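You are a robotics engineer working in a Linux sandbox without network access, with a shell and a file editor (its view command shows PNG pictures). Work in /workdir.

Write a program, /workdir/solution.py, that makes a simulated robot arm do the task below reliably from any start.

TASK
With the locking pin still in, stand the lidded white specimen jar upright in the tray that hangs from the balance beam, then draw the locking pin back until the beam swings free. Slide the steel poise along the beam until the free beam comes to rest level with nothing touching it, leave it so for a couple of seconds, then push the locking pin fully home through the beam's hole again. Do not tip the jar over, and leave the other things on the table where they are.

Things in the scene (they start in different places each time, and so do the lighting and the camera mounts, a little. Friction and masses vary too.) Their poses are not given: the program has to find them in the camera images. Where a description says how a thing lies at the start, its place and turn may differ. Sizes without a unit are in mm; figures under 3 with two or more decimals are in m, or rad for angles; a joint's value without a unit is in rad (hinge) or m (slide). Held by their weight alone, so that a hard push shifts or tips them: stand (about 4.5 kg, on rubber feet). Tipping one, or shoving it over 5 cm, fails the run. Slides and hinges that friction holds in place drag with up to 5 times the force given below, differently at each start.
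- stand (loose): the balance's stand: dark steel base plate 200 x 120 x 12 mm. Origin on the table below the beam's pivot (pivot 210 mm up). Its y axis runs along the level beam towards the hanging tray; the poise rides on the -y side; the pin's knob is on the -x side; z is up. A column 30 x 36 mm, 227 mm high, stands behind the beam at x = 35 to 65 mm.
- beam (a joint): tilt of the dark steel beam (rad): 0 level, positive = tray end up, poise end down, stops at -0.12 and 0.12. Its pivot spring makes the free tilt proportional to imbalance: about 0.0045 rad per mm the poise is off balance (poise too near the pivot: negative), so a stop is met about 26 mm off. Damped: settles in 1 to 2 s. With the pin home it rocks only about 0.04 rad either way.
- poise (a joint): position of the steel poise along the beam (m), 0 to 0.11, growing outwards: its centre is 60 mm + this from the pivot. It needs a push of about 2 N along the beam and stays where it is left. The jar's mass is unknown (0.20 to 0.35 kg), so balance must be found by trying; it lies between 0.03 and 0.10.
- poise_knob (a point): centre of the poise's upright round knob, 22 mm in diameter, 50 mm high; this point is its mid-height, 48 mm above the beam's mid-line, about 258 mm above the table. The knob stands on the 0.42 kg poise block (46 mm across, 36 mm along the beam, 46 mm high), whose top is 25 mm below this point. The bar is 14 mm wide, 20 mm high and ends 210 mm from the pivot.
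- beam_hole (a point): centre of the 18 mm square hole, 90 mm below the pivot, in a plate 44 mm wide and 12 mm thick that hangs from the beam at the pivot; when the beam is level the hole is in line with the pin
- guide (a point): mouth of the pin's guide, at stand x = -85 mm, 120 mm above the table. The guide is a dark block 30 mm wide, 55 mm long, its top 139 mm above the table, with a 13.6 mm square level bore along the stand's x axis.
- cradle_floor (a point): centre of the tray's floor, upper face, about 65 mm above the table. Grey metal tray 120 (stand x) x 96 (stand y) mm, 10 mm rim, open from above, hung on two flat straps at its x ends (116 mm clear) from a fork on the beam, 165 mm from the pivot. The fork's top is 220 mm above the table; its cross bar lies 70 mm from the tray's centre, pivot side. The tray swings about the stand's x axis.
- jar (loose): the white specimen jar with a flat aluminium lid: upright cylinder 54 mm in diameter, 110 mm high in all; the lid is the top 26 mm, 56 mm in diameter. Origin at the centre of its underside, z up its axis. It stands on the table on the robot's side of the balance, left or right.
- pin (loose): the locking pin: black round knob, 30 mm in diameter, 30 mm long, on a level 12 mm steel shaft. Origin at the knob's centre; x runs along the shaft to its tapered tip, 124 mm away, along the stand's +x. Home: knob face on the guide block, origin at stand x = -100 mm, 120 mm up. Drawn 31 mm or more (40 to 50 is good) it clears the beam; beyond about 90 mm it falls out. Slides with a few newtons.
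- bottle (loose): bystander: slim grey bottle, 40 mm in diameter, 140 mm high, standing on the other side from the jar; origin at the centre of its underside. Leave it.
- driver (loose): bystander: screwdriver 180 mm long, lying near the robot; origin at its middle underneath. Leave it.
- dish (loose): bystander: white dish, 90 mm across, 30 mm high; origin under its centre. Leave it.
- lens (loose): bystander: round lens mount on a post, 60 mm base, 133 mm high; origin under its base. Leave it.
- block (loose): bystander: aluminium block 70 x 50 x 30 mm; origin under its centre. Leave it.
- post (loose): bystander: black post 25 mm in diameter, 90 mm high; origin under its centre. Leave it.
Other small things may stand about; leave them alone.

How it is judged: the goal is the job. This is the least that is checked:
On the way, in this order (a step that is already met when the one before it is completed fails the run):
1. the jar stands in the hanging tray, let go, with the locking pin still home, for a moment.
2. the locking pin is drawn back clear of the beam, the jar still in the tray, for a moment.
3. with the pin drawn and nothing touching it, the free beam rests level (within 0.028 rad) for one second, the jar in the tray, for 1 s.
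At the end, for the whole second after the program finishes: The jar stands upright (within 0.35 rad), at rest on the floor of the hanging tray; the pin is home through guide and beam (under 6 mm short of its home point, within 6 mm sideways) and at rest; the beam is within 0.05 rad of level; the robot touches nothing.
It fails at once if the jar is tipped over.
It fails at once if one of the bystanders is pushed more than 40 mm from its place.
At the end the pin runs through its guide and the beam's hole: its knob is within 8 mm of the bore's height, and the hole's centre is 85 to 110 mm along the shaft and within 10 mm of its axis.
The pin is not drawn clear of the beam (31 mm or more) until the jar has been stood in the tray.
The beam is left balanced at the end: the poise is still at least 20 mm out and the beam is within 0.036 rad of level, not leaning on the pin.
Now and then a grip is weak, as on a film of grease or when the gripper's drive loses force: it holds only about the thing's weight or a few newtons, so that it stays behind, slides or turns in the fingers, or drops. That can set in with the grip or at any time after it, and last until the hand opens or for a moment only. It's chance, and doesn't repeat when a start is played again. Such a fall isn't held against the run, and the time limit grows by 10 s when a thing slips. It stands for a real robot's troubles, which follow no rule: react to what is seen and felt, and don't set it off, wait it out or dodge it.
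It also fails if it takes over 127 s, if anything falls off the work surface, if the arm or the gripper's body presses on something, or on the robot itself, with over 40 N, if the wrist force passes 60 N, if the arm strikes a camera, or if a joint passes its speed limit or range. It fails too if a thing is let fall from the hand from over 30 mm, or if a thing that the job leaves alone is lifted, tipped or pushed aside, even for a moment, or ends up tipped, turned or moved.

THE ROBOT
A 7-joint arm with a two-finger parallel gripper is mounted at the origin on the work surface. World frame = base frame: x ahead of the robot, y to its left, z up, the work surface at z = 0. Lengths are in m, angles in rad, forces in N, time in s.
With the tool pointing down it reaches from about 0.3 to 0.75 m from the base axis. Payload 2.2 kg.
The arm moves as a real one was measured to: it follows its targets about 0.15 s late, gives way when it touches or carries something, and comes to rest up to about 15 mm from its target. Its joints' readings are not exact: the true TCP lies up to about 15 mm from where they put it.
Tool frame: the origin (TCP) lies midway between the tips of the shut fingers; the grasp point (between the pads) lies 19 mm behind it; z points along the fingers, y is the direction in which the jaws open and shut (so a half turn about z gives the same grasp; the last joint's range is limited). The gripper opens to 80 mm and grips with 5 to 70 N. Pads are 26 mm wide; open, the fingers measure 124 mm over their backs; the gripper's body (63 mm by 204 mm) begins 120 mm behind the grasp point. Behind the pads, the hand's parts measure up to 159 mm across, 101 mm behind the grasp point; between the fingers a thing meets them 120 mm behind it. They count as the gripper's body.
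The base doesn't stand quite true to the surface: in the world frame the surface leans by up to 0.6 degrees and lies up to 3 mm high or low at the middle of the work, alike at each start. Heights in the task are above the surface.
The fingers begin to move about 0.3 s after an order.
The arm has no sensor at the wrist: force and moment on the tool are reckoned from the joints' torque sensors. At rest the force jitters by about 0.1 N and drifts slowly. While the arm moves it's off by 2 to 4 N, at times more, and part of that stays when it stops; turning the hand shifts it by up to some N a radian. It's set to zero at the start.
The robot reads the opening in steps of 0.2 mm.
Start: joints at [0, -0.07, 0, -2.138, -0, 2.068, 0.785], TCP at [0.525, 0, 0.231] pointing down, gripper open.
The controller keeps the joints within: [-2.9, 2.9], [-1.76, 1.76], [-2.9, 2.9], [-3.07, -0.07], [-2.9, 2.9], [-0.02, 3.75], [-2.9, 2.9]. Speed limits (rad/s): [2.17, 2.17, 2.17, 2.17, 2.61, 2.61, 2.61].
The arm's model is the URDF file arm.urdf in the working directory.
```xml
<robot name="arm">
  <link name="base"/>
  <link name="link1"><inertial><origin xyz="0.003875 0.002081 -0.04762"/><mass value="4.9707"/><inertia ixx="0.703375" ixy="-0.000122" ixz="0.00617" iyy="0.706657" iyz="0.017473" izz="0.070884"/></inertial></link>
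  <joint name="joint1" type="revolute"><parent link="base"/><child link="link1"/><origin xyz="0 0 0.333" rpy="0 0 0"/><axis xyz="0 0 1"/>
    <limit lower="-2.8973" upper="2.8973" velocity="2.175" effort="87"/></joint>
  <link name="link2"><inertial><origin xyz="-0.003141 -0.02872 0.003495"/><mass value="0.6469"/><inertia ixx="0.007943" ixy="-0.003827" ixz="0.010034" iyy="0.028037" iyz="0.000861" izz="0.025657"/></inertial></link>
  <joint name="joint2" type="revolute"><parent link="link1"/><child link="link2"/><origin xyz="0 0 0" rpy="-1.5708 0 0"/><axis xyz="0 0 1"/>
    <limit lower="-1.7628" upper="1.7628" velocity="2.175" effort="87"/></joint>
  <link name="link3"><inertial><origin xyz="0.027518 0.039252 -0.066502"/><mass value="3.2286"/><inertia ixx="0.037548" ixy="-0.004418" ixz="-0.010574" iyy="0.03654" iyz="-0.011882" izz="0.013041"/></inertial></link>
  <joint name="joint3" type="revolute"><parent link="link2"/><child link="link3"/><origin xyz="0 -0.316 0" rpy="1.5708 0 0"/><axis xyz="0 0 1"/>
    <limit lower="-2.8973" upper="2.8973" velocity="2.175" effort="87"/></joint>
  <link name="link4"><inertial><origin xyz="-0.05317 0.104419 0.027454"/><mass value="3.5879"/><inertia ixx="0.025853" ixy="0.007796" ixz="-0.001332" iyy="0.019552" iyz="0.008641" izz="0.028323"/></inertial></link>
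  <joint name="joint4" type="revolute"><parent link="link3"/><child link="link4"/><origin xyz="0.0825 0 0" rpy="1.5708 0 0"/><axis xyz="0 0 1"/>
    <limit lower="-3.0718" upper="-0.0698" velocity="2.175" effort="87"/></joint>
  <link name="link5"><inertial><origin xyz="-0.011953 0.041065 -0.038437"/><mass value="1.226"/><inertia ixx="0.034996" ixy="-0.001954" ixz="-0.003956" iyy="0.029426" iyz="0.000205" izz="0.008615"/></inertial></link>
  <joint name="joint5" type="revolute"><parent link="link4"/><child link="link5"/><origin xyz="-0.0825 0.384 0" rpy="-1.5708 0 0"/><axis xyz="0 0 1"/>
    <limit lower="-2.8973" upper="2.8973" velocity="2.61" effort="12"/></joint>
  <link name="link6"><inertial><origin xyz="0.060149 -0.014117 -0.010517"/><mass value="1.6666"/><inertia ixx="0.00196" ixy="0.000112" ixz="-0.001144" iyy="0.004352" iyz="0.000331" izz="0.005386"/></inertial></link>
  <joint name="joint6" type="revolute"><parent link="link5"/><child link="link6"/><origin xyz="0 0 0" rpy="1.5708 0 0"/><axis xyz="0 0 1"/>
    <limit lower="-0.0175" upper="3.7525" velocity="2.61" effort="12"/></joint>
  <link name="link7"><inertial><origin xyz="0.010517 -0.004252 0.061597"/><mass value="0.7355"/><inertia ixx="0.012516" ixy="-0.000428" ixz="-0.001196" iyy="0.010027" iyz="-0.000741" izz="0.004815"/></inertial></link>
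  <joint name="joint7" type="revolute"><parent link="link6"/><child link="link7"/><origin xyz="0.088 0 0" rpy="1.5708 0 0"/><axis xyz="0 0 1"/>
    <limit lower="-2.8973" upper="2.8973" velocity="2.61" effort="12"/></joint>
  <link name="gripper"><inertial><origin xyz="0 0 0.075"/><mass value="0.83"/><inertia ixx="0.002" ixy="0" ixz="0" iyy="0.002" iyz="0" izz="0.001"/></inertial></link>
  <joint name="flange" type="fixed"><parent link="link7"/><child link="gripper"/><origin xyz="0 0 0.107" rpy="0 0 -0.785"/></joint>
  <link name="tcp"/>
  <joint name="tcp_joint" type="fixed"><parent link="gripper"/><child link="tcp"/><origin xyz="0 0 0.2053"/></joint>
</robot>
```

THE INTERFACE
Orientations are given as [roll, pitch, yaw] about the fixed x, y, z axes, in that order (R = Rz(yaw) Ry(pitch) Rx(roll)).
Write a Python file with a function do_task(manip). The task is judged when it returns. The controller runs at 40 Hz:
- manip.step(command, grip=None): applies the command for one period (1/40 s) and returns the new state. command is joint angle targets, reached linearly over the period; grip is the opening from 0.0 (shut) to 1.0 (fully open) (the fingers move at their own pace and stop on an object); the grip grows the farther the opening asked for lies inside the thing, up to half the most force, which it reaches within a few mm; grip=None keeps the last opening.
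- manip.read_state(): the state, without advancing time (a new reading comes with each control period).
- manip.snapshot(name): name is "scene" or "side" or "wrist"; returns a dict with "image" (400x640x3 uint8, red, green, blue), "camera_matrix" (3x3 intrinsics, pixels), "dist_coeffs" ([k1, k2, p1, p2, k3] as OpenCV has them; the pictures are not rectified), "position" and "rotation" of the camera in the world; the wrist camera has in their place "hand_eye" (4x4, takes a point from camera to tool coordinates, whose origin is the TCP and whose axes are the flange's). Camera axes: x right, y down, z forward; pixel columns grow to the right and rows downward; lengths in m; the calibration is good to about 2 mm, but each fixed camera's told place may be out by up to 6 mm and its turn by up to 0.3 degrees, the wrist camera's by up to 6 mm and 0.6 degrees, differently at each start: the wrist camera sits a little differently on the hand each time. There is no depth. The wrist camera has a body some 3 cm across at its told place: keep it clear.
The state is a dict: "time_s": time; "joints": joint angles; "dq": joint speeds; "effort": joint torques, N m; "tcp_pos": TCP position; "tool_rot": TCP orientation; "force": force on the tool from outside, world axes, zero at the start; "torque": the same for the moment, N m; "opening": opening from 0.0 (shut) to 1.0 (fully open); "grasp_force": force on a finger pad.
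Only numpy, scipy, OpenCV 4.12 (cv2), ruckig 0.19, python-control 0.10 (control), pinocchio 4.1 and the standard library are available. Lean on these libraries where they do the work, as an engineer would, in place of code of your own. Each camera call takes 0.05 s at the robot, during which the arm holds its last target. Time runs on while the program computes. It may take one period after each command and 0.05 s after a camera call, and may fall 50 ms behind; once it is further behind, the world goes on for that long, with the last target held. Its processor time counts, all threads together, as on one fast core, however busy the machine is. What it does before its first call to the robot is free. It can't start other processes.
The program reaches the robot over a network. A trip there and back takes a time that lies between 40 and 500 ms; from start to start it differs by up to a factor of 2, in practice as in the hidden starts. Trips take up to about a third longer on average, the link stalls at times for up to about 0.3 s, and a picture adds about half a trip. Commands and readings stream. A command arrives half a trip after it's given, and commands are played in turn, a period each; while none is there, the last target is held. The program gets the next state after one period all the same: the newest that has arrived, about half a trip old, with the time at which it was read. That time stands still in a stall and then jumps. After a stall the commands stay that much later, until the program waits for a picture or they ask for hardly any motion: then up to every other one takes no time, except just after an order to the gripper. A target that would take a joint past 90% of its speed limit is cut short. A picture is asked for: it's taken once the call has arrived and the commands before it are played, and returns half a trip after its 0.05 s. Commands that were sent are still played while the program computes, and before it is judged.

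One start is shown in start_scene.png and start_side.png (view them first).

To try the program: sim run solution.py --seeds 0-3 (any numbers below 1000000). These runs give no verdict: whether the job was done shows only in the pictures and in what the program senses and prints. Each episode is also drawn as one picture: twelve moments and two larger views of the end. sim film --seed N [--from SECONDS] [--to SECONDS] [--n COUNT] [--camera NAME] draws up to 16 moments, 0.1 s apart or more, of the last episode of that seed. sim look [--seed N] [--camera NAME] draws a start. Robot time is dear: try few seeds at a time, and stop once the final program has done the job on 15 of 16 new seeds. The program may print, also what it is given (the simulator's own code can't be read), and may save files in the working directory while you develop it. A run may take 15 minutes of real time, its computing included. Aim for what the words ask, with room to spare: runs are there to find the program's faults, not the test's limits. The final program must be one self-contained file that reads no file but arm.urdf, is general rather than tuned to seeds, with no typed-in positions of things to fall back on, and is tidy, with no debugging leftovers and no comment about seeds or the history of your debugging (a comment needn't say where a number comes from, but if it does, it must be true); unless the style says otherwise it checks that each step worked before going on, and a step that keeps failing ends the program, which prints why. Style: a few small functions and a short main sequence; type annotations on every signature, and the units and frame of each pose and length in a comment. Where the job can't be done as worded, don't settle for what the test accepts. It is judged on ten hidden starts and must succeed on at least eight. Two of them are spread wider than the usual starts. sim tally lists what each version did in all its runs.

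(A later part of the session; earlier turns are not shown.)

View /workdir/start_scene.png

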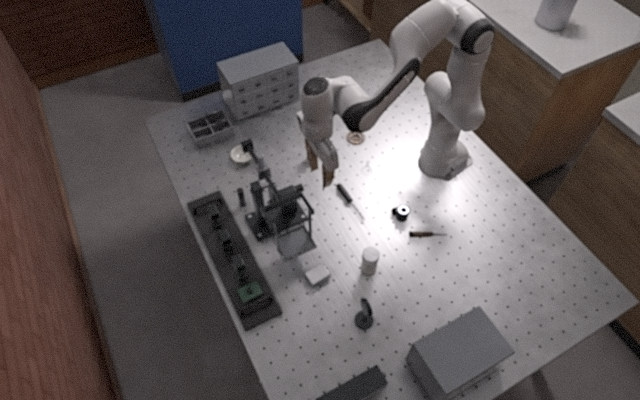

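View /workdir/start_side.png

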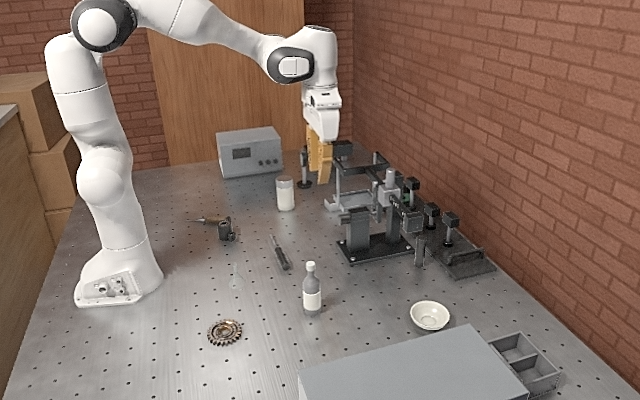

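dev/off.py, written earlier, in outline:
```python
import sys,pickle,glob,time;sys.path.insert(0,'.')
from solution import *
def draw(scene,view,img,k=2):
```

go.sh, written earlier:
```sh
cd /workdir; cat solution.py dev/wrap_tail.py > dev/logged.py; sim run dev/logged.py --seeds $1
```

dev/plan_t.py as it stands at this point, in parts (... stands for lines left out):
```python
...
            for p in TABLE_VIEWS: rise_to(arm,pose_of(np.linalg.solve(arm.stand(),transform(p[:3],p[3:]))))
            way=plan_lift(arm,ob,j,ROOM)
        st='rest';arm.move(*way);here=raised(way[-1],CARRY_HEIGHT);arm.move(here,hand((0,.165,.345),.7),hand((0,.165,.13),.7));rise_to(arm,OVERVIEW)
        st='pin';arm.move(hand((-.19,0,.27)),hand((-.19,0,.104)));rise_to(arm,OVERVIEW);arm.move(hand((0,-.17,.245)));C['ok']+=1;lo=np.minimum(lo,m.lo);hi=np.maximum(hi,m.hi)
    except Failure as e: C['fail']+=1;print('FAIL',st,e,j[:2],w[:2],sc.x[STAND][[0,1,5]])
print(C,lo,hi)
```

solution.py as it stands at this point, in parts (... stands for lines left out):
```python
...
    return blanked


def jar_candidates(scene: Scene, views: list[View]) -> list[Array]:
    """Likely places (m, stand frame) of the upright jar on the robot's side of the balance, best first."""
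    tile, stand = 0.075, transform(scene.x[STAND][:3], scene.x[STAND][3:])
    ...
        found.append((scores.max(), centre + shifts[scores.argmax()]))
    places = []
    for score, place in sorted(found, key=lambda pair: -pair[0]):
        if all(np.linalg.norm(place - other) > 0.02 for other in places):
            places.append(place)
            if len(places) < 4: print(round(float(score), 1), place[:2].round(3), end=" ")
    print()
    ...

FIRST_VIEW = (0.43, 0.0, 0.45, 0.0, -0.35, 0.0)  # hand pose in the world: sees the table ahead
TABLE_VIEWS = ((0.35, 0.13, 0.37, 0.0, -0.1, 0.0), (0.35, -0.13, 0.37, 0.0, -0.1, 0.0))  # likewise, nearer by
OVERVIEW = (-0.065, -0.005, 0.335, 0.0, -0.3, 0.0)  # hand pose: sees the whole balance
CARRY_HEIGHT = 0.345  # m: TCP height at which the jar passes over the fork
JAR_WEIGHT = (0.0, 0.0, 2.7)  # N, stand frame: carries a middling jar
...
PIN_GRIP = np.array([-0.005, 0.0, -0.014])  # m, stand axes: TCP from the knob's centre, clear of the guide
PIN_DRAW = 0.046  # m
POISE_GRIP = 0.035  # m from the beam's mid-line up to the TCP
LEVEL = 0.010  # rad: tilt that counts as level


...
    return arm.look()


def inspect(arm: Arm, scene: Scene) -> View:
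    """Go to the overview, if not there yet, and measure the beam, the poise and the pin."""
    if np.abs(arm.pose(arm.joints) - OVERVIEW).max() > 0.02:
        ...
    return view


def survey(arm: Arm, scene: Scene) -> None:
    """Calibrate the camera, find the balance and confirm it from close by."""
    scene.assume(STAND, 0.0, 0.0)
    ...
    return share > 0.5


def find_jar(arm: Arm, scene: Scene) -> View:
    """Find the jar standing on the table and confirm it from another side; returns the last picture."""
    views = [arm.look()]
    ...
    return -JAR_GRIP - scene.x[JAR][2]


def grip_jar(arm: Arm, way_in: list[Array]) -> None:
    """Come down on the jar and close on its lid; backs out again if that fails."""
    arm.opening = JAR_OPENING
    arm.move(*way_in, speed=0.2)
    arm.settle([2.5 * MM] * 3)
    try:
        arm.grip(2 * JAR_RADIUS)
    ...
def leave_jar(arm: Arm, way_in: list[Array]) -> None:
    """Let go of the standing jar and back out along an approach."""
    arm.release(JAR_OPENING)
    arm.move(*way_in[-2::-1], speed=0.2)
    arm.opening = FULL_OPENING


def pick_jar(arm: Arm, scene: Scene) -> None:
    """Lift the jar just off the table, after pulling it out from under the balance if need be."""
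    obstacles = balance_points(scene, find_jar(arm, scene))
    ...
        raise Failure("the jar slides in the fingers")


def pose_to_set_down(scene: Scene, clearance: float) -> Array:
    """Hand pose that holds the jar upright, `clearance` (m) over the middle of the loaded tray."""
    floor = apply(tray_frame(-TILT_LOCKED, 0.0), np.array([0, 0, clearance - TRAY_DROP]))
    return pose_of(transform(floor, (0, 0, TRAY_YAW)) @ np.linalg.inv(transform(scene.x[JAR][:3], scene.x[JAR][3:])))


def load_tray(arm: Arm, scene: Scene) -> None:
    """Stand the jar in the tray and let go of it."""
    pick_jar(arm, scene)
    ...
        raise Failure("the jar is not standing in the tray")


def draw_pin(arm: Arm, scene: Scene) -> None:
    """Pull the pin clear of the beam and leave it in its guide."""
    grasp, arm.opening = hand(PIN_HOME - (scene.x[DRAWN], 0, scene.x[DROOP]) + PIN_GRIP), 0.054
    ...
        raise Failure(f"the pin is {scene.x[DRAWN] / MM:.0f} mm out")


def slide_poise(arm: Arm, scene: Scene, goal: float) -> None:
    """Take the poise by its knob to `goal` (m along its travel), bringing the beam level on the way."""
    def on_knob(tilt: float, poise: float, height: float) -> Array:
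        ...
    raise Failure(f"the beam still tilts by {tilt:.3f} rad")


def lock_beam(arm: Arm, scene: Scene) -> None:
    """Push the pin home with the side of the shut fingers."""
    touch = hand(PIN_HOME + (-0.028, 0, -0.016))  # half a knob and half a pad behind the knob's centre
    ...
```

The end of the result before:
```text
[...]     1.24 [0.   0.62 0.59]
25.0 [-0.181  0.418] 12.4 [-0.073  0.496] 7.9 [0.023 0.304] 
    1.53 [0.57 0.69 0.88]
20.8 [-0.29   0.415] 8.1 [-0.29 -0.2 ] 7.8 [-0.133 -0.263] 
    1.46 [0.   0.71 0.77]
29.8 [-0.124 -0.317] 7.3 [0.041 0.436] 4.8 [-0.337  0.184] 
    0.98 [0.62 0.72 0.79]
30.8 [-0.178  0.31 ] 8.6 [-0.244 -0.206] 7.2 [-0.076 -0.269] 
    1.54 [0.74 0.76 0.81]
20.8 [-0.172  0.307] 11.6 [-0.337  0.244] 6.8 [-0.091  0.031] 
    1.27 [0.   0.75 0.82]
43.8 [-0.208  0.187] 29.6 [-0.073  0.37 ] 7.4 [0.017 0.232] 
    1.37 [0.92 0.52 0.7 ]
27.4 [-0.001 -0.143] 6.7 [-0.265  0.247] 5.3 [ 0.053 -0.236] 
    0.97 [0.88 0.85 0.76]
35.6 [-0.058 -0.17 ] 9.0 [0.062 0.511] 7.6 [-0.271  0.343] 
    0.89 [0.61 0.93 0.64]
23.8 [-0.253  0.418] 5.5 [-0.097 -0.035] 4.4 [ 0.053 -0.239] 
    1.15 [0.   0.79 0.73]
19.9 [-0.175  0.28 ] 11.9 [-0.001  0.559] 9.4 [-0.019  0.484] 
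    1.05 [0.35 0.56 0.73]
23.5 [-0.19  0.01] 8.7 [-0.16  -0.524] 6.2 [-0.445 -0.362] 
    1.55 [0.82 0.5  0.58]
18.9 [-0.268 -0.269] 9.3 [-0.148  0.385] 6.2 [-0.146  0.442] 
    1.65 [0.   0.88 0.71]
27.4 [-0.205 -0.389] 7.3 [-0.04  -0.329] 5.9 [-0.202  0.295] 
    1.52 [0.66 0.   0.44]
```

```bash
cd /workdir; cat > dev/t4.py <<'E'
from off import *
import io,contextlib
ims=[]
for x,P,sh in pickle.load(open('data/surv.pkl','rb')):
    V=[View(s,s['state']) for s in sh];sc=Scene();sc.x=x.copy();sc.covariance=P.copy()
    with contextlib.redirect_stdout(io.StringIO()):c=jar_candidates(sc,V)
    o=''
    for j,p in enumerate(c[:3]):
        sc.x=x.copy();sc.covariance=P.copy();sc.assume(JAR,(*p,0,0,0),(.004,.004,0,0,0,0));r=[sc.fit(v,[Part.JAR],(3,2,1.5))[Part.JAR] for v in V];dk=[]
        for v in V:
            F=sc.frames(v);m=np.zeros(v.grey.shape,np.uint8);cv2.fillConvexPoly(m,cv2.convexHull(v.project(apply(F[Part.JAR],cylinder(22,(3,110))*MM)).round().astype(np.int32)),1)
            g=v.grey[m>0];dk.append(np.percentile(g,10)/np.percentile(g,60) if len(g)>50 else np.nan)
        o+=f'{np.round(r,2)} {np.round(dk,2)} | '
        if j==1 and np.sort(r)[1]>.45: ims+=[draw(sc,v,s['image'],1) for v,s in zip(V,sh)]
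    print(o)
cv2.imwrite('m.png',np.vstack([np.hstack(ims[i:i+3]) for i in range(0,len(ims),3)]))
E
export OMP_NUM_THREADS=1 OPENBLAS_NUM_THREADS=1; python dev/t4.py
```

View /workdir/m.png

```text
[0.62 0.71 0.63] [0.76 0.89 0.61] | [0.49 0.17 0.25] [0.51 0.65 0.4 ] | [0.31 0.59 0.  ] [0.54 0.76 0.44] | 
[0.69 0.65 1.  ] [0.83 0.84 0.83] | [0.23 0.   0.12] [0.6   nan 0.76] | [0.31 0.3  0.31] [0.58 0.68 0.8 ] | 
[0.   0.65 0.6 ] [0.55 0.9  0.91] | [0.34 0.16 0.33] [0.3  0.37 0.34] | [0.   0.18 0.31] [0.66 0.94 0.78] | 
[0.65 0.65 0.83] [0.88 0.71 0.9 ] | [0.34 0.57 0.7 ] [0.44 0.59 0.72] | [0.3 0.  0. ] [0.4 nan nan] | 
[0.   0.73 0.77] [0.59 0.9  0.9 ] | [0.   0.42 0.24] [0.51 0.65 0.69] | [0.42 0.46 0.34] [0.76 0.66 0.77] | 
[0.65 0.4  0.81] [0.78 0.81 0.75] | [0.26 0.34 0.85] [0.47 0.5  0.84] | [0.27 0.23 0.29] [0.2  0.19 0.22] | 
[0.72 0.76 0.81] [0.6  0.55 0.52] | [0.   0.37 0.19] [0.37 0.72 0.72] | [0.46 0.33 0.38] [0.67 0.84 0.67] | 
[0.   0.83 0.83] [0.6  0.99 0.95] | [0.42 0.26 0.27] [0.48 0.5  0.43] | [0.35 0.33 0.27] [0.58 0.35 0.7 ] | 
[0.95 0.5  0.71] [0.47 0.88 0.91] | [0.59 0.49 0.89] [0.54 0.75 0.88] | [0.4 0.  0. ] [0.51  nan  nan] | 
[0.9  0.9  0.76] [0.49 0.79 0.78] | [0.41 0.2  0.41] [0.43 0.54 0.3 ] | [0.43 0.   0.38] [0.66  nan 0.43] | 
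[0.66 0.95 0.66] [0.91 0.81 0.89] | [0.27 0.43 0.86] [0.29 0.49 0.4 ] | [0.24 0.33 0.22] [0.38 0.68 0.36] | 
[0.   0.82 0.73] [0.85 0.89 0.8 ] | [0.58 0.29 0.31] [0.58 0.37 0.81] | [0.44 0.   0.1 ] [0.32 0.57 0.55] | 
[0.   0.59 0.73] [0.34 0.86 0.49] | [0.29 0.56 0.72] [0.5  0.42 0.68] | [0.35 0.22 0.33] [0.31 0.26 0.24] | 
[0.71 0.52 0.62] [0.97 0.91 0.83] | [0.35 0.   0.45] [0.58  nan 0.61] | [0.   0.19 0.48] [0.77 0.48 0.47] | 
[0.   0.88 0.7 ] [0.43 0.81 0.24] | [0.34 0.18 0.14] [0.39 0.37 0.44] | [0.3  0.29 0.39] [0.46 0.57 0.72] | 
[0.78 0.   0.52] [0.87  nan 0.81] | [0.44 0.   0.25] [0.65  nan 0.75] | [0.23 0.3  0.27] [0.81 0.88 0.86] |
```

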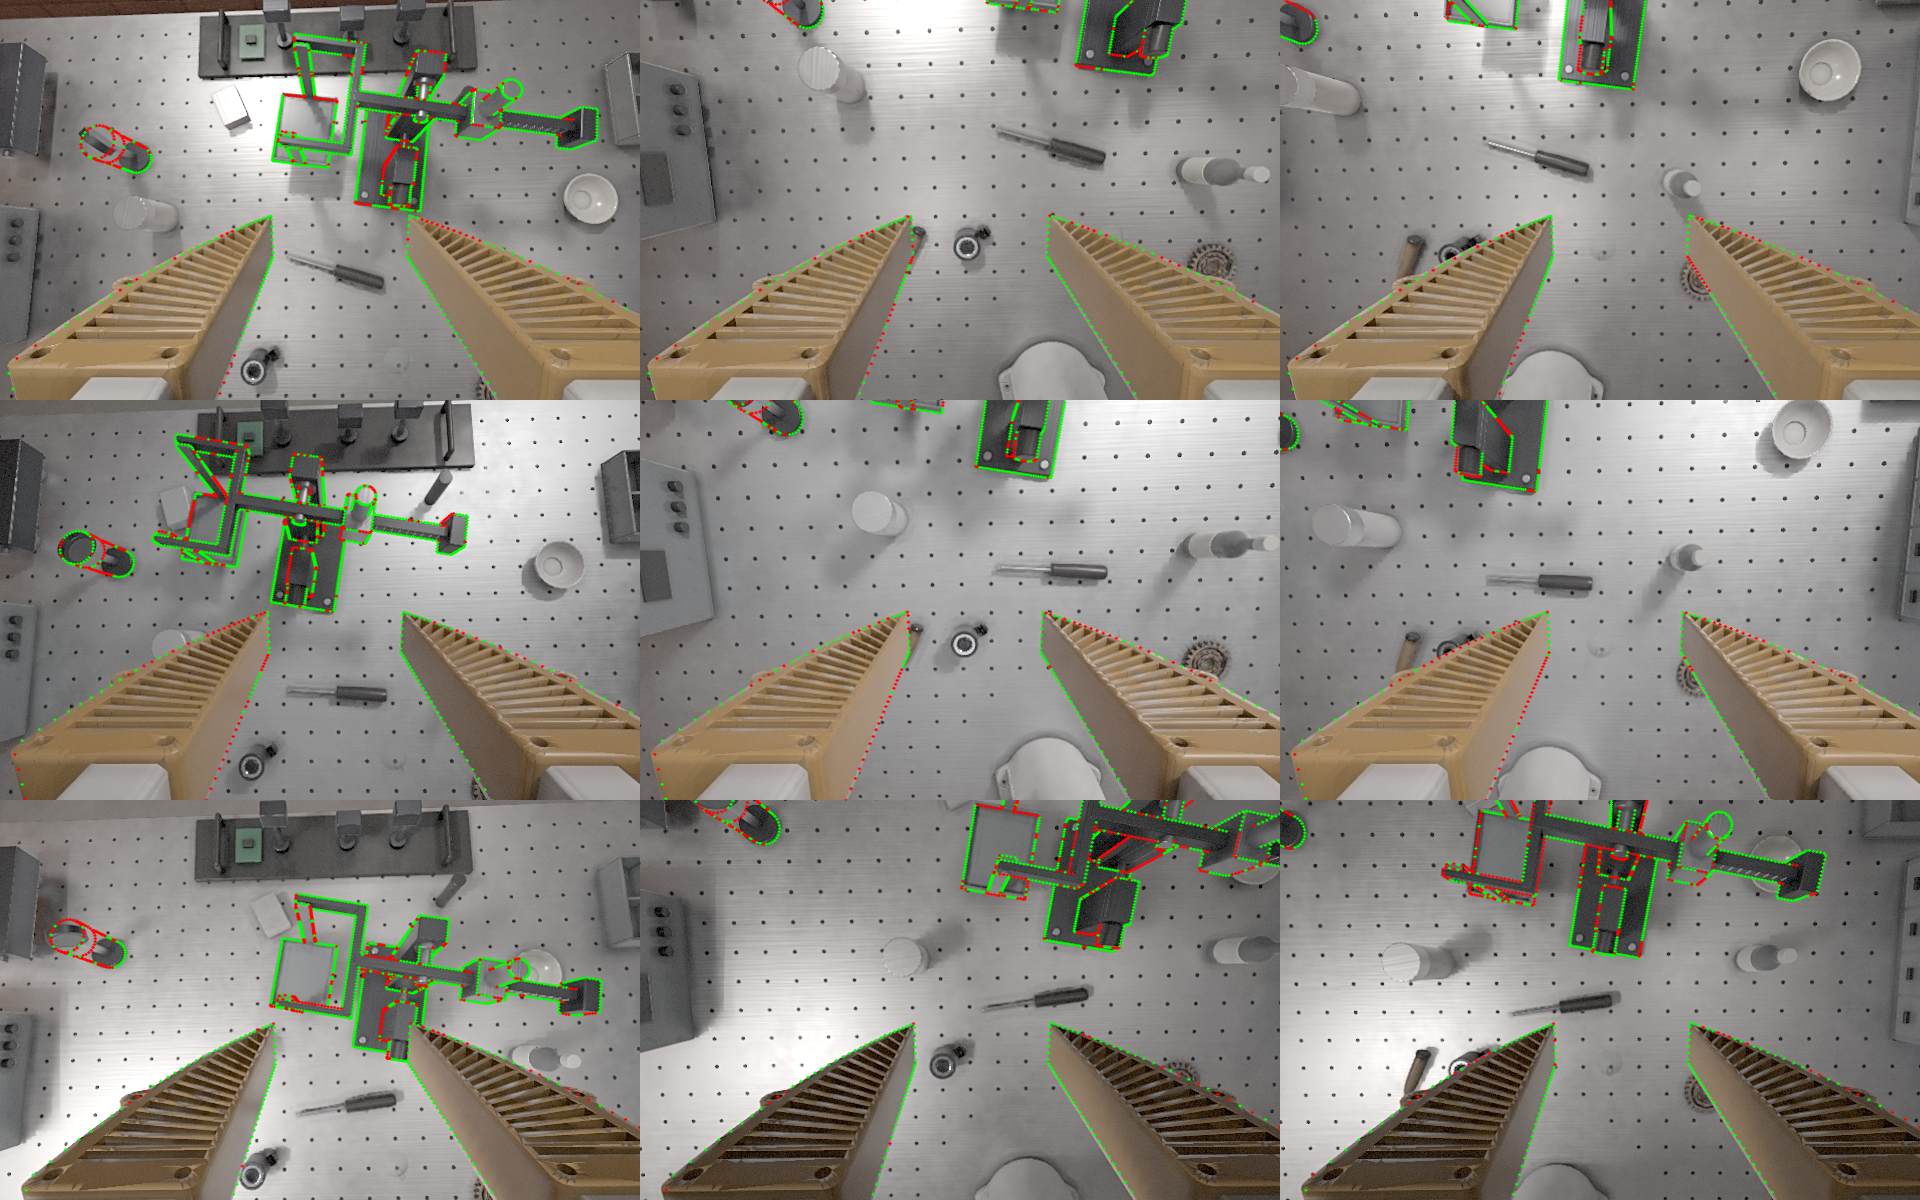

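```bash
cd /workdir; python - <<'E'
s=open('solution.py').read()
def sub(a,b):
    global s
    assert s.count(a)==1,(a,s.count(a));s=s.replace(a,b)
sub("def jar_candidates",'''def lightness(scene: Scene, view: View, base: Array) -> float:
    """Brightness of the foot of a thing at `base` (m, stand frame) over the table's around it; 0 if unseen."""
    stand = scene.frames(view)[Part.STAND]
    foot, table = (view.project(apply(stand, base + cylinder(*ring) * MM)) for ring in ((20, [10]), (55, [0])))
    if not view.shows(foot).all():
        return 0.0
    foot, table = (np.median(view.grey[tuple(ring[view.shows(ring), ::-1].astype(int).T)]) for ring in (foot, table))
    return foot / (table + 1)


def jar_candidates''')
open('solution.py','w').write(s)
s=open('dev/t4.py').read()
a=s.index("        for v in V:\n            F=");b=s.index("        o+=")
s=s[:a]+"        dk=[lightness(sc,v,p) for v in V]\n"+s[b:]
open('dev/t4.py','w').write(s)
E
export OMP_NUM_THREADS=1 OPENBLAS_NUM_THREADS=1; python dev/t4.py 2>&1 | grep -v -i warn
```

```text
[0.62 0.71 0.63] [0.76 0.81 0.71] | [0.49 0.17 0.25] [0.82 0.85 0.91] | [0.31 0.59 0.  ] [0.47 0.   0.  ] | 
[0.69 0.65 1.  ] [0.96 1.37 1.62] | [0.23 0.   0.12] [0.86 0.   0.  ] | [0.31 0.3  0.31] [0.94 0.   0.94] | 
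[0.   0.65 0.6 ] [0.82 1.03 1.08] | [0.34 0.16 0.33] [0.98 0.94 0.96] | [0.   0.18 0.31] [0.92 1.1  1.16] | 
[0.65 0.65 0.83] [0.94 0.74 0.96] | [0.34 0.57 0.7 ] [0.46 0.   0.  ] | [0.3 0.  0. ] [0.68 0.   0.  ] | 
[0.   0.73 0.77] [0.9 1.  1. ] | [0.   0.42 0.24] [0.7  0.73 0.76] | [0.42 0.46 0.34] [0.86 0.   0.91] | 
[0.65 0.4  0.81] [0.79 0.   0.78] | [0.26 0.34 0.85] [0.41 0.35 0.  ] | [0.27 0.23 0.29] [0.39 0.26 0.48] | 
[0.72 0.76 0.81] [0.68 0.73 0.57] | [0.   0.37 0.19] [0.62 0.86 0.79] | [0.46 0.33 0.38] [0.78 0.   0.85] | 
[0.   0.83 0.83] [0.82 1.   1.07] | [0.42 0.26 0.27] [0.48 0.51 0.69] | [0.35 0.33 0.27] [0.47 0.38 0.48] | 
[0.95 0.5  0.71] [1.06 1.08 1.17] | [0.59 0.49 0.89] [0.3 0.  0. ] | [0.4 0.  0. ] [1.09 0.   0.  ] | 
[0.9  0.9  0.76] [1.02 1.15 1.06] | [0.41 0.2  0.41] [0.61 0.52 0.86] | [0.43 0.   0.38] [0.94 0.   0.69] | 
[0.66 0.95 0.66] [1.27 1.18 1.25] | [0.27 0.43 0.86] [0.46 0.36 0.  ] | [0.24 0.33 0.22] [0.95 0.48 0.69] | 
[0.   0.82 0.73] [0.91 1.02 1.1 ] | [0.58 0.29 0.31] [0.84 0.69 0.45] | [0.44 0.   0.1 ] [0.45 0.   0.68] | 
[0.   0.59 0.73] [0.32 0.96 0.6 ] | [0.29 0.56 0.72] [0.35 0.29 0.  ] | [0.35 0.22 0.33] [0.97 0.96 0.93] | 
[0.71 0.52 0.62] [1.04 1.02 1.02] | [0.35 0.   0.45] [0.84 0.   0.92] | [0.   0.19 0.48] [0.94 1.09 1.15] | 
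[0.   0.88 0.7 ] [0.9  1.27 0.84] | [0.34 0.18 0.14] [1.01 1.07 1.01] | [0.3  0.29 0.39] [0.41 0.41 0.  ] | 
[0.78 0.   0.52] [1.14 0.   0.87] | [0.44 0.   0.25] [0.87 0.   0.94] | [0.23 0.3  0.27] [1.89 1.19 1.03] |
```

```bash
cd /workdir; python - <<'E'
s=open('solution.py').read()
def rep(a,b,new):
    global s
    i=s.index(a);j=s.index(b,i) if b else len(s);s=s[:i]+new+s[j:]
def sub(a,b):
    global s
    assert s.count(a)==1,(a,s.count(a));s=s.replace(a,b)
sub("        if all(np.linalg.norm(place - other) > 0.02 for other in places):\n","        if (all(np.linalg.norm(place - other) > 0.02 for other in places)\n                and max(lightness(scene, view, place) for view in views) > 0.58):\n")
sub('''    foot, table = (np.median(view.grey[tuple(ring[view.shows(ring), ::-1].astype(int).T)]) for ring in (foot, table))
''','''    foot, table = (np.median(cv2.remap(view.grey, np.float32([ring]), None, cv2.INTER_LINEAR, None, cv2.BORDER_REPLICATE))
                   for ring in (foot, table))
''')
sub("OVERVIEW = (-0.065, -0.005, 0.335, 0.0, -0.3, 0.0)  # hand pose: sees the whole balance","OVERVIEW = (-0.065, -0.005, 0.335, 0.0, -0.3, 0.0)  # hand pose: sees the whole balance from above\nSLANT_VIEW = (-0.155, -0.005, 0.320, 0.0, -0.47, 0.0)  # hand pose: shows the beam's tilt best")
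sub("LEVEL = 0.010  # rad: tilt that counts as level","""POISE_LAG = 0.16 * MM  # m per N that the knob trails the hand as the pads give
LEVEL = 0.010  # rad: tilt that counts as level
LEVEL_WHEN_LATE = 0.020  # rad: likewise, once there is no time for another slide
LATE = 98.0  # s""")
rep("def inspect","def survey",'''def inspect(arm: Arm, scene: Scene, pose: Numbers = OVERVIEW) -> View:
    """Go to a viewing hand pose, if not there yet, and measure the beam, the poise and the pin."""
    arm.opening = max(arm.opening, 0.060)
    if np.abs(arm.pose(arm.joints) - pose)[:3].max() > 0.01:
        rise_to(arm, pose)
        scene.allow_for_nudge()
    view = arm.look()
    find_tilt(scene, view)
    find_poise(scene, view)
    if pose is OVERVIEW:
        find_pin(scene, view)
    shares = scene.fit(view, RIGID_PARTS, (6, 4, 3, 2, 1.5))
    print(f"{arm.reading['time_s']:.1f} inspect", shares[:5].round(2), scene.x[TILT:].round(4), scene.x[STAND].round(4))
    if shares[[Part.STAND, Part.BEAM, Part.POISE]].min() < 0.3:
        raise Failure("cannot make out the balance")
    return view


''')
rep("def find_jar","def grip_jar",'''def confirm_jar(arm: Arm, scene: Scene, place: Array, earlier: list[View]) -> bool:
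    """Look from close by for the jar standing at `place` (m, stand frame), and refine its position."""
    outwards = np.sign(apply(arm.stand(), place)[1])
    rise_to(arm, (place[0] - 0.06, place[1] + 0.09 * outwards, SAFE_HEIGHT, 0, -0.15, 0))
    scene.assume(JAR, (*place, 0, 0, 0), (4 * MM, 4 * MM, 0, 0, 0, 0))
    shares = [scene.fit(view, [Part.JAR], (4, 3, 2, 1.5))[Part.JAR] for view in (*earlier, arm.look())]
    print(f"{arm.reading['time_s']:.1f} jar", np.round(shares, 2), place.round(4), scene.x[JAR].round(4))
    return shares[-1] > 0.35 and np.mean(sorted(shares)[-3:]) > 0.5


def find_jar(arm: Arm, scene: Scene) -> View:
    """Find the jar standing on the table; returns one of the pictures."""
    arm.opening, views = FULL_OPENING, [arm.look()]
    for pose in TABLE_VIEWS:
        views.append(look_from(arm, pose))
        scene.fit(views[-1], RIGID_PARTS + FINGERS)
    if not any(confirm_jar(arm, scene, place, views) for place in jar_candidates(scene, views)[:3]):
        raise Failure("cannot find the jar standing on the table")
    return views[0]


def measure_held_jar(scene: Scene, view: View) -> bool:
    """Fit the jar's pose in the upright hand; returns whether it is still there."""
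    if view.opening < 0.048:
        return False
    before = scene.x[JAR].copy() if scene.jar_on == "hand" else np.array([0, 0, -JAR_GRIP, 0, 0, 0])
    scene.jar_on, scene.x[JAR] = "hand", (0, 0, -JAR_GRIP - 0.01, 0, 0, 0)
    shifts = box(np.arange(-8, 8.1) * MM, [-MM, 0, MM], np.arange(-24, 16.1) * MM)
    searched, fits = scene.x[JAR] + (*scene.best_shift(view, Part.JAR, shifts), 0, 0, 0), []
    for guess, handicap in ((before, 0.0), (searched, 0.1)):
        scene.assume(JAR, guess, (3 * MM, MM, 3 * MM, 0.005, 0.05, 0))
        fits.append((scene.fit(view, [Part.JAR], (6, 4, 3, 2))[Part.JAR] - handicap, scene.x[JAR].copy()))
    scene.assume(JAR, max(fits, key=lambda fit: fit[0])[1], 0.0)
    print("held", np.round([fit[0] for fit in fits], 2), scene.x[JAR].round(4), round(view.opening, 4))
    return True


''')
sub("    arm.move(*way_in[-2::-1], speed=0.2)\n    arm.opening = FULL_OPENING\n","    arm.move(*way_in[-2::-1], speed=0.2)\n")
sub('''    arm.opening = JAR_OPENING
    arm.move(*way_in, speed=0.2)
    arm.settle''','''    arm.opening = JAR_OPENING
    arm.move(*way_in[0 if arm.pose()[2] > 0.12 else -1:], speed=0.2)
    arm.settle''')
rep("def pick_jar","def pose_to_set_down",'''def pull_jar_clear(arm: Arm, scene: Scene, obstacles: Array) -> None:
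    """Move the jar out from under the balance with a leaning hand and stand it on the table again."""
    base = scene.x[JAR][:3].copy()
    way_in, way_out = plan_pull(arm, obstacles, base)
    print("pull", way_in[-1].round(3), way_out[-1].round(3))
    grip_jar(arm, way_in)
    arm.move(*(raised(way[-1], way[-1][2] + 0.008) for way in (way_in, way_out)), speed=0.08, push=JAR_WEIGHT)
    arm.move(way_out[-1])
    leave_jar(arm, way_out)
    if not confirm_jar(arm, scene, base + (way_out[-1] - way_in[-1])[:3], []):
        raise Failure("the jar did not come along")


def pick_jar(arm: Arm, scene: Scene) -> None:
    """Find the jar and lift it just off the table in a firm grip."""
    obstacles = balance_points(scene, find_jar(arm, scene))
    if not plan_lift(arm, obstacles, scene.x[JAR][:3], ROOM):
        pull_jar_clear(arm, scene, obstacles)
    way_in = plan_lift(arm, obstacles, scene.x[JAR][:3], ROOM)
    if not way_in:
        raise Failure("the jar is still too close to the balance")
    for _ in range(3):
        scene.jar_on = "table"
        grip_jar(arm, way_in)
        arm.move(raised(way_in[-1], JAR_GRIP + 0.018), push=JAR_WEIGHT)
        slid = -JAR_GRIP - scene.x[JAR][2] if measure_held_jar(scene, arm.look()) else 0.018
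        if slid < 0.008 and arm.reading["grasp_force"] > 25:
            return
        print(f"{arm.reading['time_s']:.1f} s: the grip on the jar is weak; taking it again")
        arm.move(raised(way_in[-1], JAR_GRIP + np.clip(slid - 3 * MM, 0, 0.015)))
        arm.release(JAR_OPENING)
    leave_jar(arm, way_in)
    raise Failure("the jar keeps sliding in the fingers")


''')
sub('''        slid = -JAR_GRIP - scene.x[JAR][2] if measure_held_jar(scene, arm.look()) else 0.018
''','''        held = measure_held_jar(scene, arm.look())
        slid = -JAR_GRIP - scene.x[JAR][2] if held else 0.018
''')
rep("def load_tray","def draw_pin",'''def set_jar_down(arm: Arm, scene: Scene) -> None:
    """Lower the held jar until it has pressed the beam over against the pin; stops if the jar is gone."""
    view = arm.look()
    if not measure_held_jar(scene, view):
        return
    scene.fit(view, RIGID_PARTS)
    arm.move(pose_to_set_down(scene, 0.025), speed=0.1, push=JAR_WEIGHT)
    view, clearance = arm.settle([2 * MM, 2 * MM, 4 * MM]), -MM
    for _ in range(3):
        if not measure_held_jar(scene, view):
            return
        arm.move(pose_to_set_down(scene, clearance), speed=0.05, push=arm.push * (1, 1, 0))
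        view = arm.look()
        find_tilt(scene, view)
        shares = scene.fit(view, RIGID_PARTS)
        print("touchdown", shares[:2].round(2), scene.x[TILT].round(3), arm.reading["force"].round(1))
        if scene.x[TILT] < -0.03 or shares[Part.BEAM] < 0.45:
            return
        clearance -= min(TRAY_ARM * (scene.x[TILT] + TILT_LOCKED), 0.008)


def load_tray(arm: Arm, scene: Scene) -> None:
    """Stand the jar in the tray and let go of it."""
    pick_jar(arm, scene)
    here, over = raised(arm.pose(arm.joints), CARRY_HEIGHT), pose_to_set_down(scene, 0.055)
    round_poise = [hand((-0.11, y, CARRY_HEIGHT)) for y in (-0.15, 0.0) if here[1] < y - 0.03 and here[0] > -0.15]
    arm.move(here, *round_poise, raised(over, CARRY_HEIGHT), over, push=JAR_WEIGHT)
    set_jar_down(arm, scene)
    if arm.gap() < 0.048:
        print(f"{arm.reading['time_s']:.1f} s: the jar has slipped out of the fingers")
    arm.release(0.063)
    if not jar_in_tray(scene, inspect(arm, scene)):
        raise Failure("the jar is not standing in the tray")


''')
rep("def slide_poise","def lock_beam",'''def slide_poise(arm: Arm, scene: Scene, goal: float, drag: float) -> tuple[float, float]:
    """Take the poise by its knob to `goal` (m along its travel), bringing the beam level on the way.

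    `drag` is the force (N) it is thought to need. Returns where the hand has left it, and the force felt.
    """
    def on_knob(tilt: float, poise: float, height: float) -> Array:
        return pose_of(poise_frame(tilt, poise) @ transform((0, 0, height)))

    tilt, poise, arm.opening = scene.x[TILT], scene.x[POISE], 0.044
    way = np.sign(goal - poise)
    arm.move(on_knob(tilt, poise, 0.105), on_knob(tilt, poise, POISE_GRIP), speed=0.25)
    arm.settle([2.5 * MM] * 3)
    try:
        arm.grip(0.022)
        arm.move(on_knob(0.0, goal + way * POISE_LAG * drag, POISE_GRIP), speed=0.05, push=(0, -0.8 * way * drag, 0))
        print("goal", goal, drag)
        arm.settle([np.inf, 0.7 * MM, np.inf])
        drag = abs(arm.push[1])
        return -arm.pose()[1] - POISE_ZERO - way * POISE_LAG * drag, drag
    finally:
        arm.release(0.044)


def resting_tilt(arm: Arm, scene: Scene) -> float:
    """The free beam's tilt (rad) once it has stopped swinging."""
    inspect(arm, scene, SLANT_VIEW)
    for _ in range(8):
        before = scene.x[TILT]
        arm.hold(0.2)
        inspect(arm, scene, SLANT_VIEW)
        if abs(scene.x[TILT] - before) < 0.003:
            return scene.x[TILT]
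    raise Failure("the beam does not come to rest")


def balance_point(tilt: float, poise: float) -> float:
    """Where the poise should go (m along its travel), from the free tilt (rad) with it at `poise`."""
    goal, low, high = poise - tilt / TILT_PER_METRE, 0.030, 0.100
    if abs(tilt) > TILT_STOP - 0.01:  # on a stop, the tilt only bounds the balance point
        goal = (max(goal, low) + high) / 2 if tilt < 0 else (low + min(goal, high)) / 2
    return float(np.clip(goal, 0.023, 0.107))


def is_level(arm: Arm, tilt: float, slack: float = 0.0) -> bool:
    """Whether a tilt (rad) is small enough, give or take `slack` (rad)."""
    return abs(tilt) < slack + (LEVEL if arm.reading["time_s"] < LATE else LEVEL_WHEN_LATE)


def balance_beam(arm: Arm, scene: Scene) -> None:
    """Slide the poise until the free beam rests level, and leave it so for a couple of seconds."""
    drag, offset = 2.5, 0.0  # N that the poise needs; m that it ends up beyond where the hand puts it
    tilt = resting_tilt(arm, scene)
    for _ in range(5):
        if not is_level(arm, tilt):
            left_at, drag = slide_poise(arm, scene, balance_point(tilt, scene.x[POISE]) - offset, drag)
            tilt = resting_tilt(arm, scene)
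            print("offset", scene.x[POISE] - left_at)
            offset = scene.x[POISE] - left_at if abs(scene.x[POISE] - left_at) < 3 * MM else offset
        if is_level(arm, tilt):
            arm.hold(1.5)
            inspect(arm, scene, SLANT_VIEW)
            tilt = scene.x[TILT]
            if is_level(arm, tilt, slack=0.003):
                return
    raise Failure(f"the beam still tilts by {tilt:.3f} rad")


''')
open('solution.py','w').write(s)
E
sed -i "s/rise_to(arm,OVERVIEW);arm.move(hand((0,-.17,.245)))/rise_to(arm,SLANT_VIEW);arm.move(hand((0,-.17,.315)),hand((0,-.17,.245)));rise_to(arm,SLANT_VIEW);arm.move(hand((-.19,0,.27)),hand((-.19,0,.104)))/" dev/plan_t.py
export OMP_NUM_THREADS=1 OPENBLAS_NUM_THREADS=1; python dev/plan_t.py 1 150 | grep -v ^pull; time bash dev/go.sh 27,0,1
```

```text
FAIL plan the hand cannot get at the jar [ 0.0055 -0.0992] [ 0.5493 -0.1713] [ 0.5722 -0.0746 -0.2881]
Counter({'ok': 109, 'pull': 18, 'fail': 1}) [-1.0049 -1.2659 -0.3186 -2.9466 -0.4601  1.4571 -1.6586] [ 0.8054  0.8877  0.5685 -0.8063  1.5771  3.1291  2.0933]
seed 27: ran (85.39 s, 1.07 s of it while the program computed)
  peaks (forces smoothed over 0.04 s; joint_speed as a share of its limit): {'wrist_N': 8.39, 'joint_speed': 0.61}
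  printed:
    4.1 inspect [0.89 0.75 0.75 0.   0.67] [ 0.0585  0.      0.0176 -0.0003 -0.    ] [ 0.5124 -0.1267 -0.0007 -0.0057 -0.0054 -0.0652]
    4.1 s: survey done
    19.0 [-0.001 -0.14 ] 9.8 [-0.016  0.538] 6.6 [ 0.056 -0.245] 
    11.1 jar [0.84 0.76 0.77 0.74] [-0.0015 -0.1395  0.    ] [-0.0003 -0.14    0.      0.      0.      0.    ]
    pull [ 0.013 -0.136  0.082  0.    -0.8    0.3  ] [-0.059 -0.158  0.082  0.    -0.8    0.3  ]
    16.1 settle 0 [ 0.8 -0.3  0.3] [0. 0. 0.]
    24.4 jar [0.63] [-0.072  -0.1622  0.    ] [-0.0726 -0.1611  0.      0.      0.      0.    ]
    27.6 settle 0 [ 1.2 -0.6 -0.3] [0. 0. 0.]
    held [0.8  0.73] [-0.0004  0.0002 -0.0811 -0.0006 -0.0056  0.    ] 0.0531
    held [0.82 0.72] [-0.0003  0.0002 -0.0794  0.001  -0.0038  0.    ] 0.0531
    36.2 settle 0 [ 1.5 -0.5 -0.3] [0.  0.  2.7]
    held [0.87 0.77] [-0.0004  0.0003 -0.0796  0.0017 -0.0026  0.    ] 0.0531
    touchdown [0.72 0.84] -0.046 [0.1 2.1 1.1]
    41.1 inspect [0.91 0.78 0.7  0.   0.  ] [-0.0565  0.      0.0179  0.      0.    ] [ 0.5124 -0.1276 -0.0015 -0.0054 -0.0053 -0.0686]
    jar in tray 0.7939281965080207 [ 0.001  -0.0001 -0.1451 -0.0018  0.      0.    ]
    41.1 s: load_tray done
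    43.6 settle 0 [ 1.5 -0.6 -1. ] [0. 0. 0.]
    46.6 settle 0 [-0.9  0.1 -1.1] [-1.  0.  0.]
    49.9 inspect [0.84 0.77 0.62 0.   0.58] [-0.12    0.0008  0.0179  0.0474  0.0015] [ 0.5123 -0.1275 -0.0014 -0.0055 -0.0053 -0.068 ]
    49.9 s: draw_pin done
    51.5 inspect [0.79 0.89 0.62 0.   0.44] [-0.1205  0.0008  0.0176  0.0477  0.0018] [ 0.5126 -0.1275 -0.0015 -0.0053 -0.0053 -0.0669]
    52.3 inspect [0.78 0.89 0.64 0.   0.56] [-0.1195  0.0007  0.0177  0.0479  0.002 ] [ 0.5127 -0.1275 -0.0015 -0.0052 -0.0054 -0.0666]
    54.9 settle 0 [ 1.  -0.6  0.2] [0. 0. 0.]
    goal 0.07210624871654911 2.5
    59.2 settle 1 [ 0.9  0.4 -0.4] [-0.7 -6.3  1.5]
    62.8 inspect [0.77 0.81 0.67 0.   0.49] [0.037  0.0006 0.0716 0.0481 0.0021] [ 0.5128 -0.1273 -0.0014 -0.0051 -0.0054 -0.0677]
    63.5 inspect [0.77 0.81 0.68 0.   0.48] [0.0368 0.0006 0.0717 0.0482 0.0022] [ 0.5128 -0.1273 -0.0014 -0.0051 -0.0053 -0.0678]
    offset 0.0006316873702741366
    66.4 settle 0 [ 1.  -0.2  0.4] [0. 0. 0.]
    goal 0.06290263097215319 6.281407975745406
    69.7 settle 1 [1.  0.1 1.2] [-0.1  7.1 -1.7]
    73.3 inspect [0.75 0.87 0.62 0.   0.48] [-0.0005  0.0006  0.0638  0.0482  0.0023] [ 0.5128 -0.1272 -0.0014 -0.0051 -0.0053 -0.0679]
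    74.0 inspect [0.78 0.88 0.62 0.   0.48] [-0.0014  0.0006  0.0638  0.0483  0.0023] [ 0.5128 -0.1272 -0.0014 -0.005  -0.0053 -0.0679]
    offset 0.0008225191605710364
    76.1 inspect [0.77 0.87 0.63 0.   0.48] [-0.0012  0.0006  0.0638  0.0483  0.0024] [ 0.5128 -0.1272 -0.0014 -0.005  -0.0053 -0.0678]
    76.1 s: balance_beam done
    lock 6.0 [ 0.0014 -0.0007 -0.0003 -0.0037 -0.0007  0.    ] [-9.2995  1.2495 -0.8356]
    83.9 inspect [0.89 0.75 0.72 0.   0.56] [-0.0001  0.0006  0.0634 -0.0007  0.    ] [ 0.5127 -0.1273 -0.0015 -0.005  -0.0052 -0.0681]
    jar in tray 0.7693704746971857 [ 0.0009 -0.0001 -0.145  -0.0014 -0.0004  0.    ]
    83.9 s: lock_beam done
    Done: poise at 63.4 mm, beam at -0.000 rad.
    data/r_3878.pkl
seed 0: ran (70.43 s, 1.24 s of it while the program computed)
  peaks (forces smoothed over 0.04 s; joint_speed as a share of its limit): {'wrist_N': 9.18, 'joint_speed': 0.6}
  printed:
    4.0 inspect [0.76 0.72 0.78 0.   0.67] [ 0.0537  0.      0.0174 -0.      0.0001] [ 0.5573 -0.1068 -0.0014 -0.0016 -0.008  -0.1729]
    4.0 s: survey done
    27.6 [-0.175  0.28 ] 8.0 [-0.07  -0.242] 5.6 [-0.034  0.496] 
    11.4 jar [0.85 0.67 0.81 0.47] [-0.1755  0.2805  0.    ] [-0.1754  0.2791  0.      0.      0.      0.    ]
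    14.6 settle 0 [ 1.   0.1 -0.8] [0. 0. 0.]
    held [0.89 0.79] [ 0.0002  0.0001 -0.0773  0.0006 -0.0011  0.    ] 0.0531
    held [0.69 0.59] [ 0.      0.0004 -0.0796  0.0017 -0.0119  0.    ] 0.0531
    22.1 settle 0 [ 1.1 -1.1 -0.8] [0.  0.  2.7]
    held [0.67 0.52] [-0.0001  0.0004 -0.0799  0.0025 -0.0128  0.    ] 0.0531
    touchdown [0.75 0.79] -0.049 [-4.3 -1.2 -1.4]
    26.9 inspect [0.85 0.78 0.64 0.   0.  ] [-0.0614  0.      0.0175  0.      0.    ] [ 0.5575 -0.1063 -0.0013 -0.0026 -0.0087 -0.1737]
    jar in tray 0.757769111474886 [-0.0001 -0.0002 -0.1451  0.0003  0.0001  0.    ]
    26.9 s: load_tray done
    29.4 settle 0 [ 1.4 -0.2 -0.7] [0. 0. 0.]
    32.3 settle 0 [-1.1  0.6 -0.7] [-1.  0.  0.]
    35.6 inspect [0.75 0.77 0.73 0.   0.43] [-0.1245  0.0022  0.0178  0.0488  0.0015] [ 0.5574 -0.1062 -0.0013 -0.0027 -0.0086 -0.174 ]
    35.6 s: draw_pin done
    37.1 inspect [0.76 0.79 0.68 0.   0.55] [-0.1176  0.0023  0.017   0.0485  0.0013] [ 0.558  -0.107  -0.0014 -0.0026 -0.0088 -0.1727]
    37.8 inspect [0.78 0.76 0.66 0.   0.55] [-0.1163  0.0023  0.0169  0.0483  0.0012] [ 0.558  -0.107  -0.0015 -0.0026 -0.0089 -0.1724]
    40.5 settle 0 [ 0.8 -0.5  0.3] [0. 0. 0.]
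    goal 0.07139869971262612 2.5
    44.6 settle 1 [ 0.7  0.6 -0.2] [-0.5 -7.   1.3]
    48.1 inspect [0.8  0.8  0.65 0.   0.5 ] [-0.0746  0.0023  0.0698  0.0482  0.0012] [ 0.5579 -0.1069 -0.0014 -0.0025 -0.0089 -0.1721]
    48.8 inspect [0.79 0.81 0.65 0.   0.5 ] [-0.0754  0.0023  0.0698  0.0481  0.0012] [ 0.5579 -0.1069 -0.0015 -0.0025 -0.0089 -0.1722]
    offset -0.00021365410127979767
    51.7 settle 0 [ 0.6 -0.7 -0.2] [0. 0. 0.]
    goal 0.08680532013231726 7.008995763545384
    55.0 settle 1 [ 0.5  0.5 -0.5] [-0.5 -7.5  1.4]
    58.6 inspect [0.78 0.74 0.55 0.   0.54] [-0.0049  0.0023  0.0859  0.0481  0.0012] [ 0.5579 -0.1068 -0.0015 -0.0025 -0.0089 -0.1718]
    59.3 inspect [0.76 0.75 0.61 0.   0.49] [-0.004   0.0023  0.0859  0.0481  0.0012] [ 0.5579 -0.1069 -0.0015 -0.0025 -0.0089 -0.1718]
    offset -0.0002903017553722159
    61.2 inspect [0.78 0.75 0.62 0.   0.49] [-0.0036  0.0023  0.0859  0.0481  0.0012] [ 0.5579 -0.1069 -0.0015 -0.0025 -0.0089 -0.1718]
    61.2 s: balance_beam done
    lock 6.0 [ 0.0009 -0.0006  0.0002 -0.0036  0.0013 -0.0004] [-6.214   1.3161 -0.9756]
    68.9 inspect [0.81 0.74 0.65 0.   0.6 ] [-0.0084  0.0023  0.0856 -0.0007  0.0001] [ 0.5578 -0.1066 -0.0015 -0.0025 -0.0089 -0.1735]
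    jar in tray 0.8711811010838442 [-0.     -0.0003 -0.1451  0.0008  0.0007  0.    ]
    68.9 s: lock_beam done
    Done: poise at 85.6 mm, beam at -0.009 rad.
    data/r_80404.pkl
seed 1: ran (71.06 s, 1.33 s of it while the program computed)
  peaks (forces smoothed over 0.04 s; joint_speed as a share of its limit): {'wrist_N': 6.2, 'joint_speed': 0.6}
  printed:
    4.0 inspect [0.8  0.75 0.68 0.   0.7 ] [ 0.0548  0.      0.0006 -0.0004 -0.    ] [ 0.5919  0.0482 -0.0011 -0.0027 -0.0068  0.1619]
    4.0 s: survey done
    38.3 [-0.214 -0.338] 3.2 [-0.325 -0.047] 2.7 [-0.296  0.136] 
    10.7 jar [0.   0.95 0.68 0.72] [-0.2145 -0.3375  0.    ] [-0.2144 -0.3373  0.      0.      0.      0.    ]
    13.8 settle 0 [ 0.9 -1.  -0. ] [0. 0. 0.]
    held [0.88 0.73] [-0.0014  0.0003 -0.0784  0.0004 -0.0018  0.    ] 0.0531
    held [0.78 0.68] [-0.0015  0.0005 -0.0802 -0.001  -0.0063  0.    ] 0.0531
    21.9 settle 0 [ 1.1 -0.8 -0. ] [0.  0.  2.7]
    held [0.75 0.65] [-0.0016  0.0005 -0.0804 -0.0004 -0.0055  0.    ] 0.0531
    touchdown [0.75 0.81] -0.055 [1.1 5.6 1.3]
    26.7 inspect [0.81 0.73 0.49 0.   0.  ] [-0.0585  0.      0.0006  0.      0.    ] [ 0.5932  0.0478 -0.0012 -0.0036 -0.0091  0.1607]
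    jar in tray 0.7492901884258639 [ 0.0005 -0.0001 -0.1451  0.0002 -0.0008  0.    ]
    26.7 s: load_tray done
    29.2 settle 0 [ 1.3 -0.6 -0.5] [0. 0. 0.]
    31.9 settle 0 [-1.1  0.1 -0.7] [-1.  0.  0.]
    35.2 inspect [0.77 0.76 0.58 0.   0.55] [-0.1199  0.0031  0.0007  0.0483  0.0014] [ 0.5932  0.0478 -0.0013 -0.0038 -0.0092  0.161 ]
    35.2 s: draw_pin done
    36.7 inspect [0.79 0.78 0.69 0.   0.6 ] [-0.1219  0.0031  0.0001  0.0481  0.0014] [ 0.5937  0.0474 -0.0013 -0.0039 -0.0092  0.161 ]
    37.3 inspect [0.77 0.8  0.67 0.   0.63] [-0.1222  0.0032  0.0002  0.0479  0.0013] [ 0.5938  0.0473 -0.0014 -0.004  -0.0092  0.1607]
    40.2 settle 0 [ 0.6 -0.8  0.5] [0. 0. 0.]
    goal 0.065 2.5
    44.4 settle 1 [0.4 0.5 0.1] [-0.4 -4.5  0.8]
    48.1 inspect [0.82 0.82 0.5  0.   0.54] [-0.0144  0.0032  0.0643  0.0477  0.0013] [ 0.5939  0.0473 -0.0014 -0.0041 -0.0092  0.1598]
    48.7 inspect [0.82 0.83 0.49 0.   0.6 ] [-0.0145  0.0032  0.0644  0.0477  0.0013] [ 0.594   0.0473 -0.0014 -0.0041 -0.0091  0.1596]
    offset 0.0002799323346451277
    51.7 settle 0 [ 0.4 -1.   0.4] [0. 0. 0.]
    goal 0.06735363580967829 4.512369967925833
    55.4 settle 2 [ 0.3  0.2 -0.2] [-0.4 -4.9  0.8]
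    59.2 inspect [0.83 0.83 0.59 0.   0.54] [-0.0032  0.0032  0.0669  0.0477  0.0013] [ 0.594   0.0473 -0.0014 -0.0041 -0.0091  0.1594]
    59.8 inspect [0.84 0.84 0.55 0.   0.54] [-0.0035  0.0032  0.0669  0.0477  0.0013] [ 0.5941  0.0472 -0.0014 -0.0041 -0.0091  0.1593]
    offset -0.0001981688330869591
    61.8 inspect [0.83 0.81 0.58 0.   0.54] [-0.0034  0.0033  0.0669  0.0477  0.0014] [ 0.5941  0.0472 -0.0015 -0.0041 -0.0091  0.1592]
    61.8 s: balance_beam done
    lock 6.0 [ 0.0005 -0.0018  0.0005 -0.0049  0.0026 -0.0008] [-6.1918 -0.9831 -0.5546]
    69.4 inspect [0.81 0.72 0.72 0.   0.61] [-0.0025  0.0033  0.0657 -0.0007  0.0001] [ 0.5937  0.047  -0.0016 -0.0042 -0.009   0.1591]
    jar in tray 0.769886436787394 [ 0.0008  0.0002 -0.145   0.0025 -0.0011  0.    ]
    69.4 s: lock_beam done
    Done: poise at 65.7 mm, beam at -0.003 rad.
    data/r_88897.pkl
seed 0 drawn, picture: /workdir/pics/film_23_0.png
seed 1 drawn, picture: /workdir/pics/film_23_1.png
seed 27 drawn, picture: /workdir/pics/film_23_27.png
3 run

real	4m33.520s
user	0m0.091s
sys	0m0.049s
```

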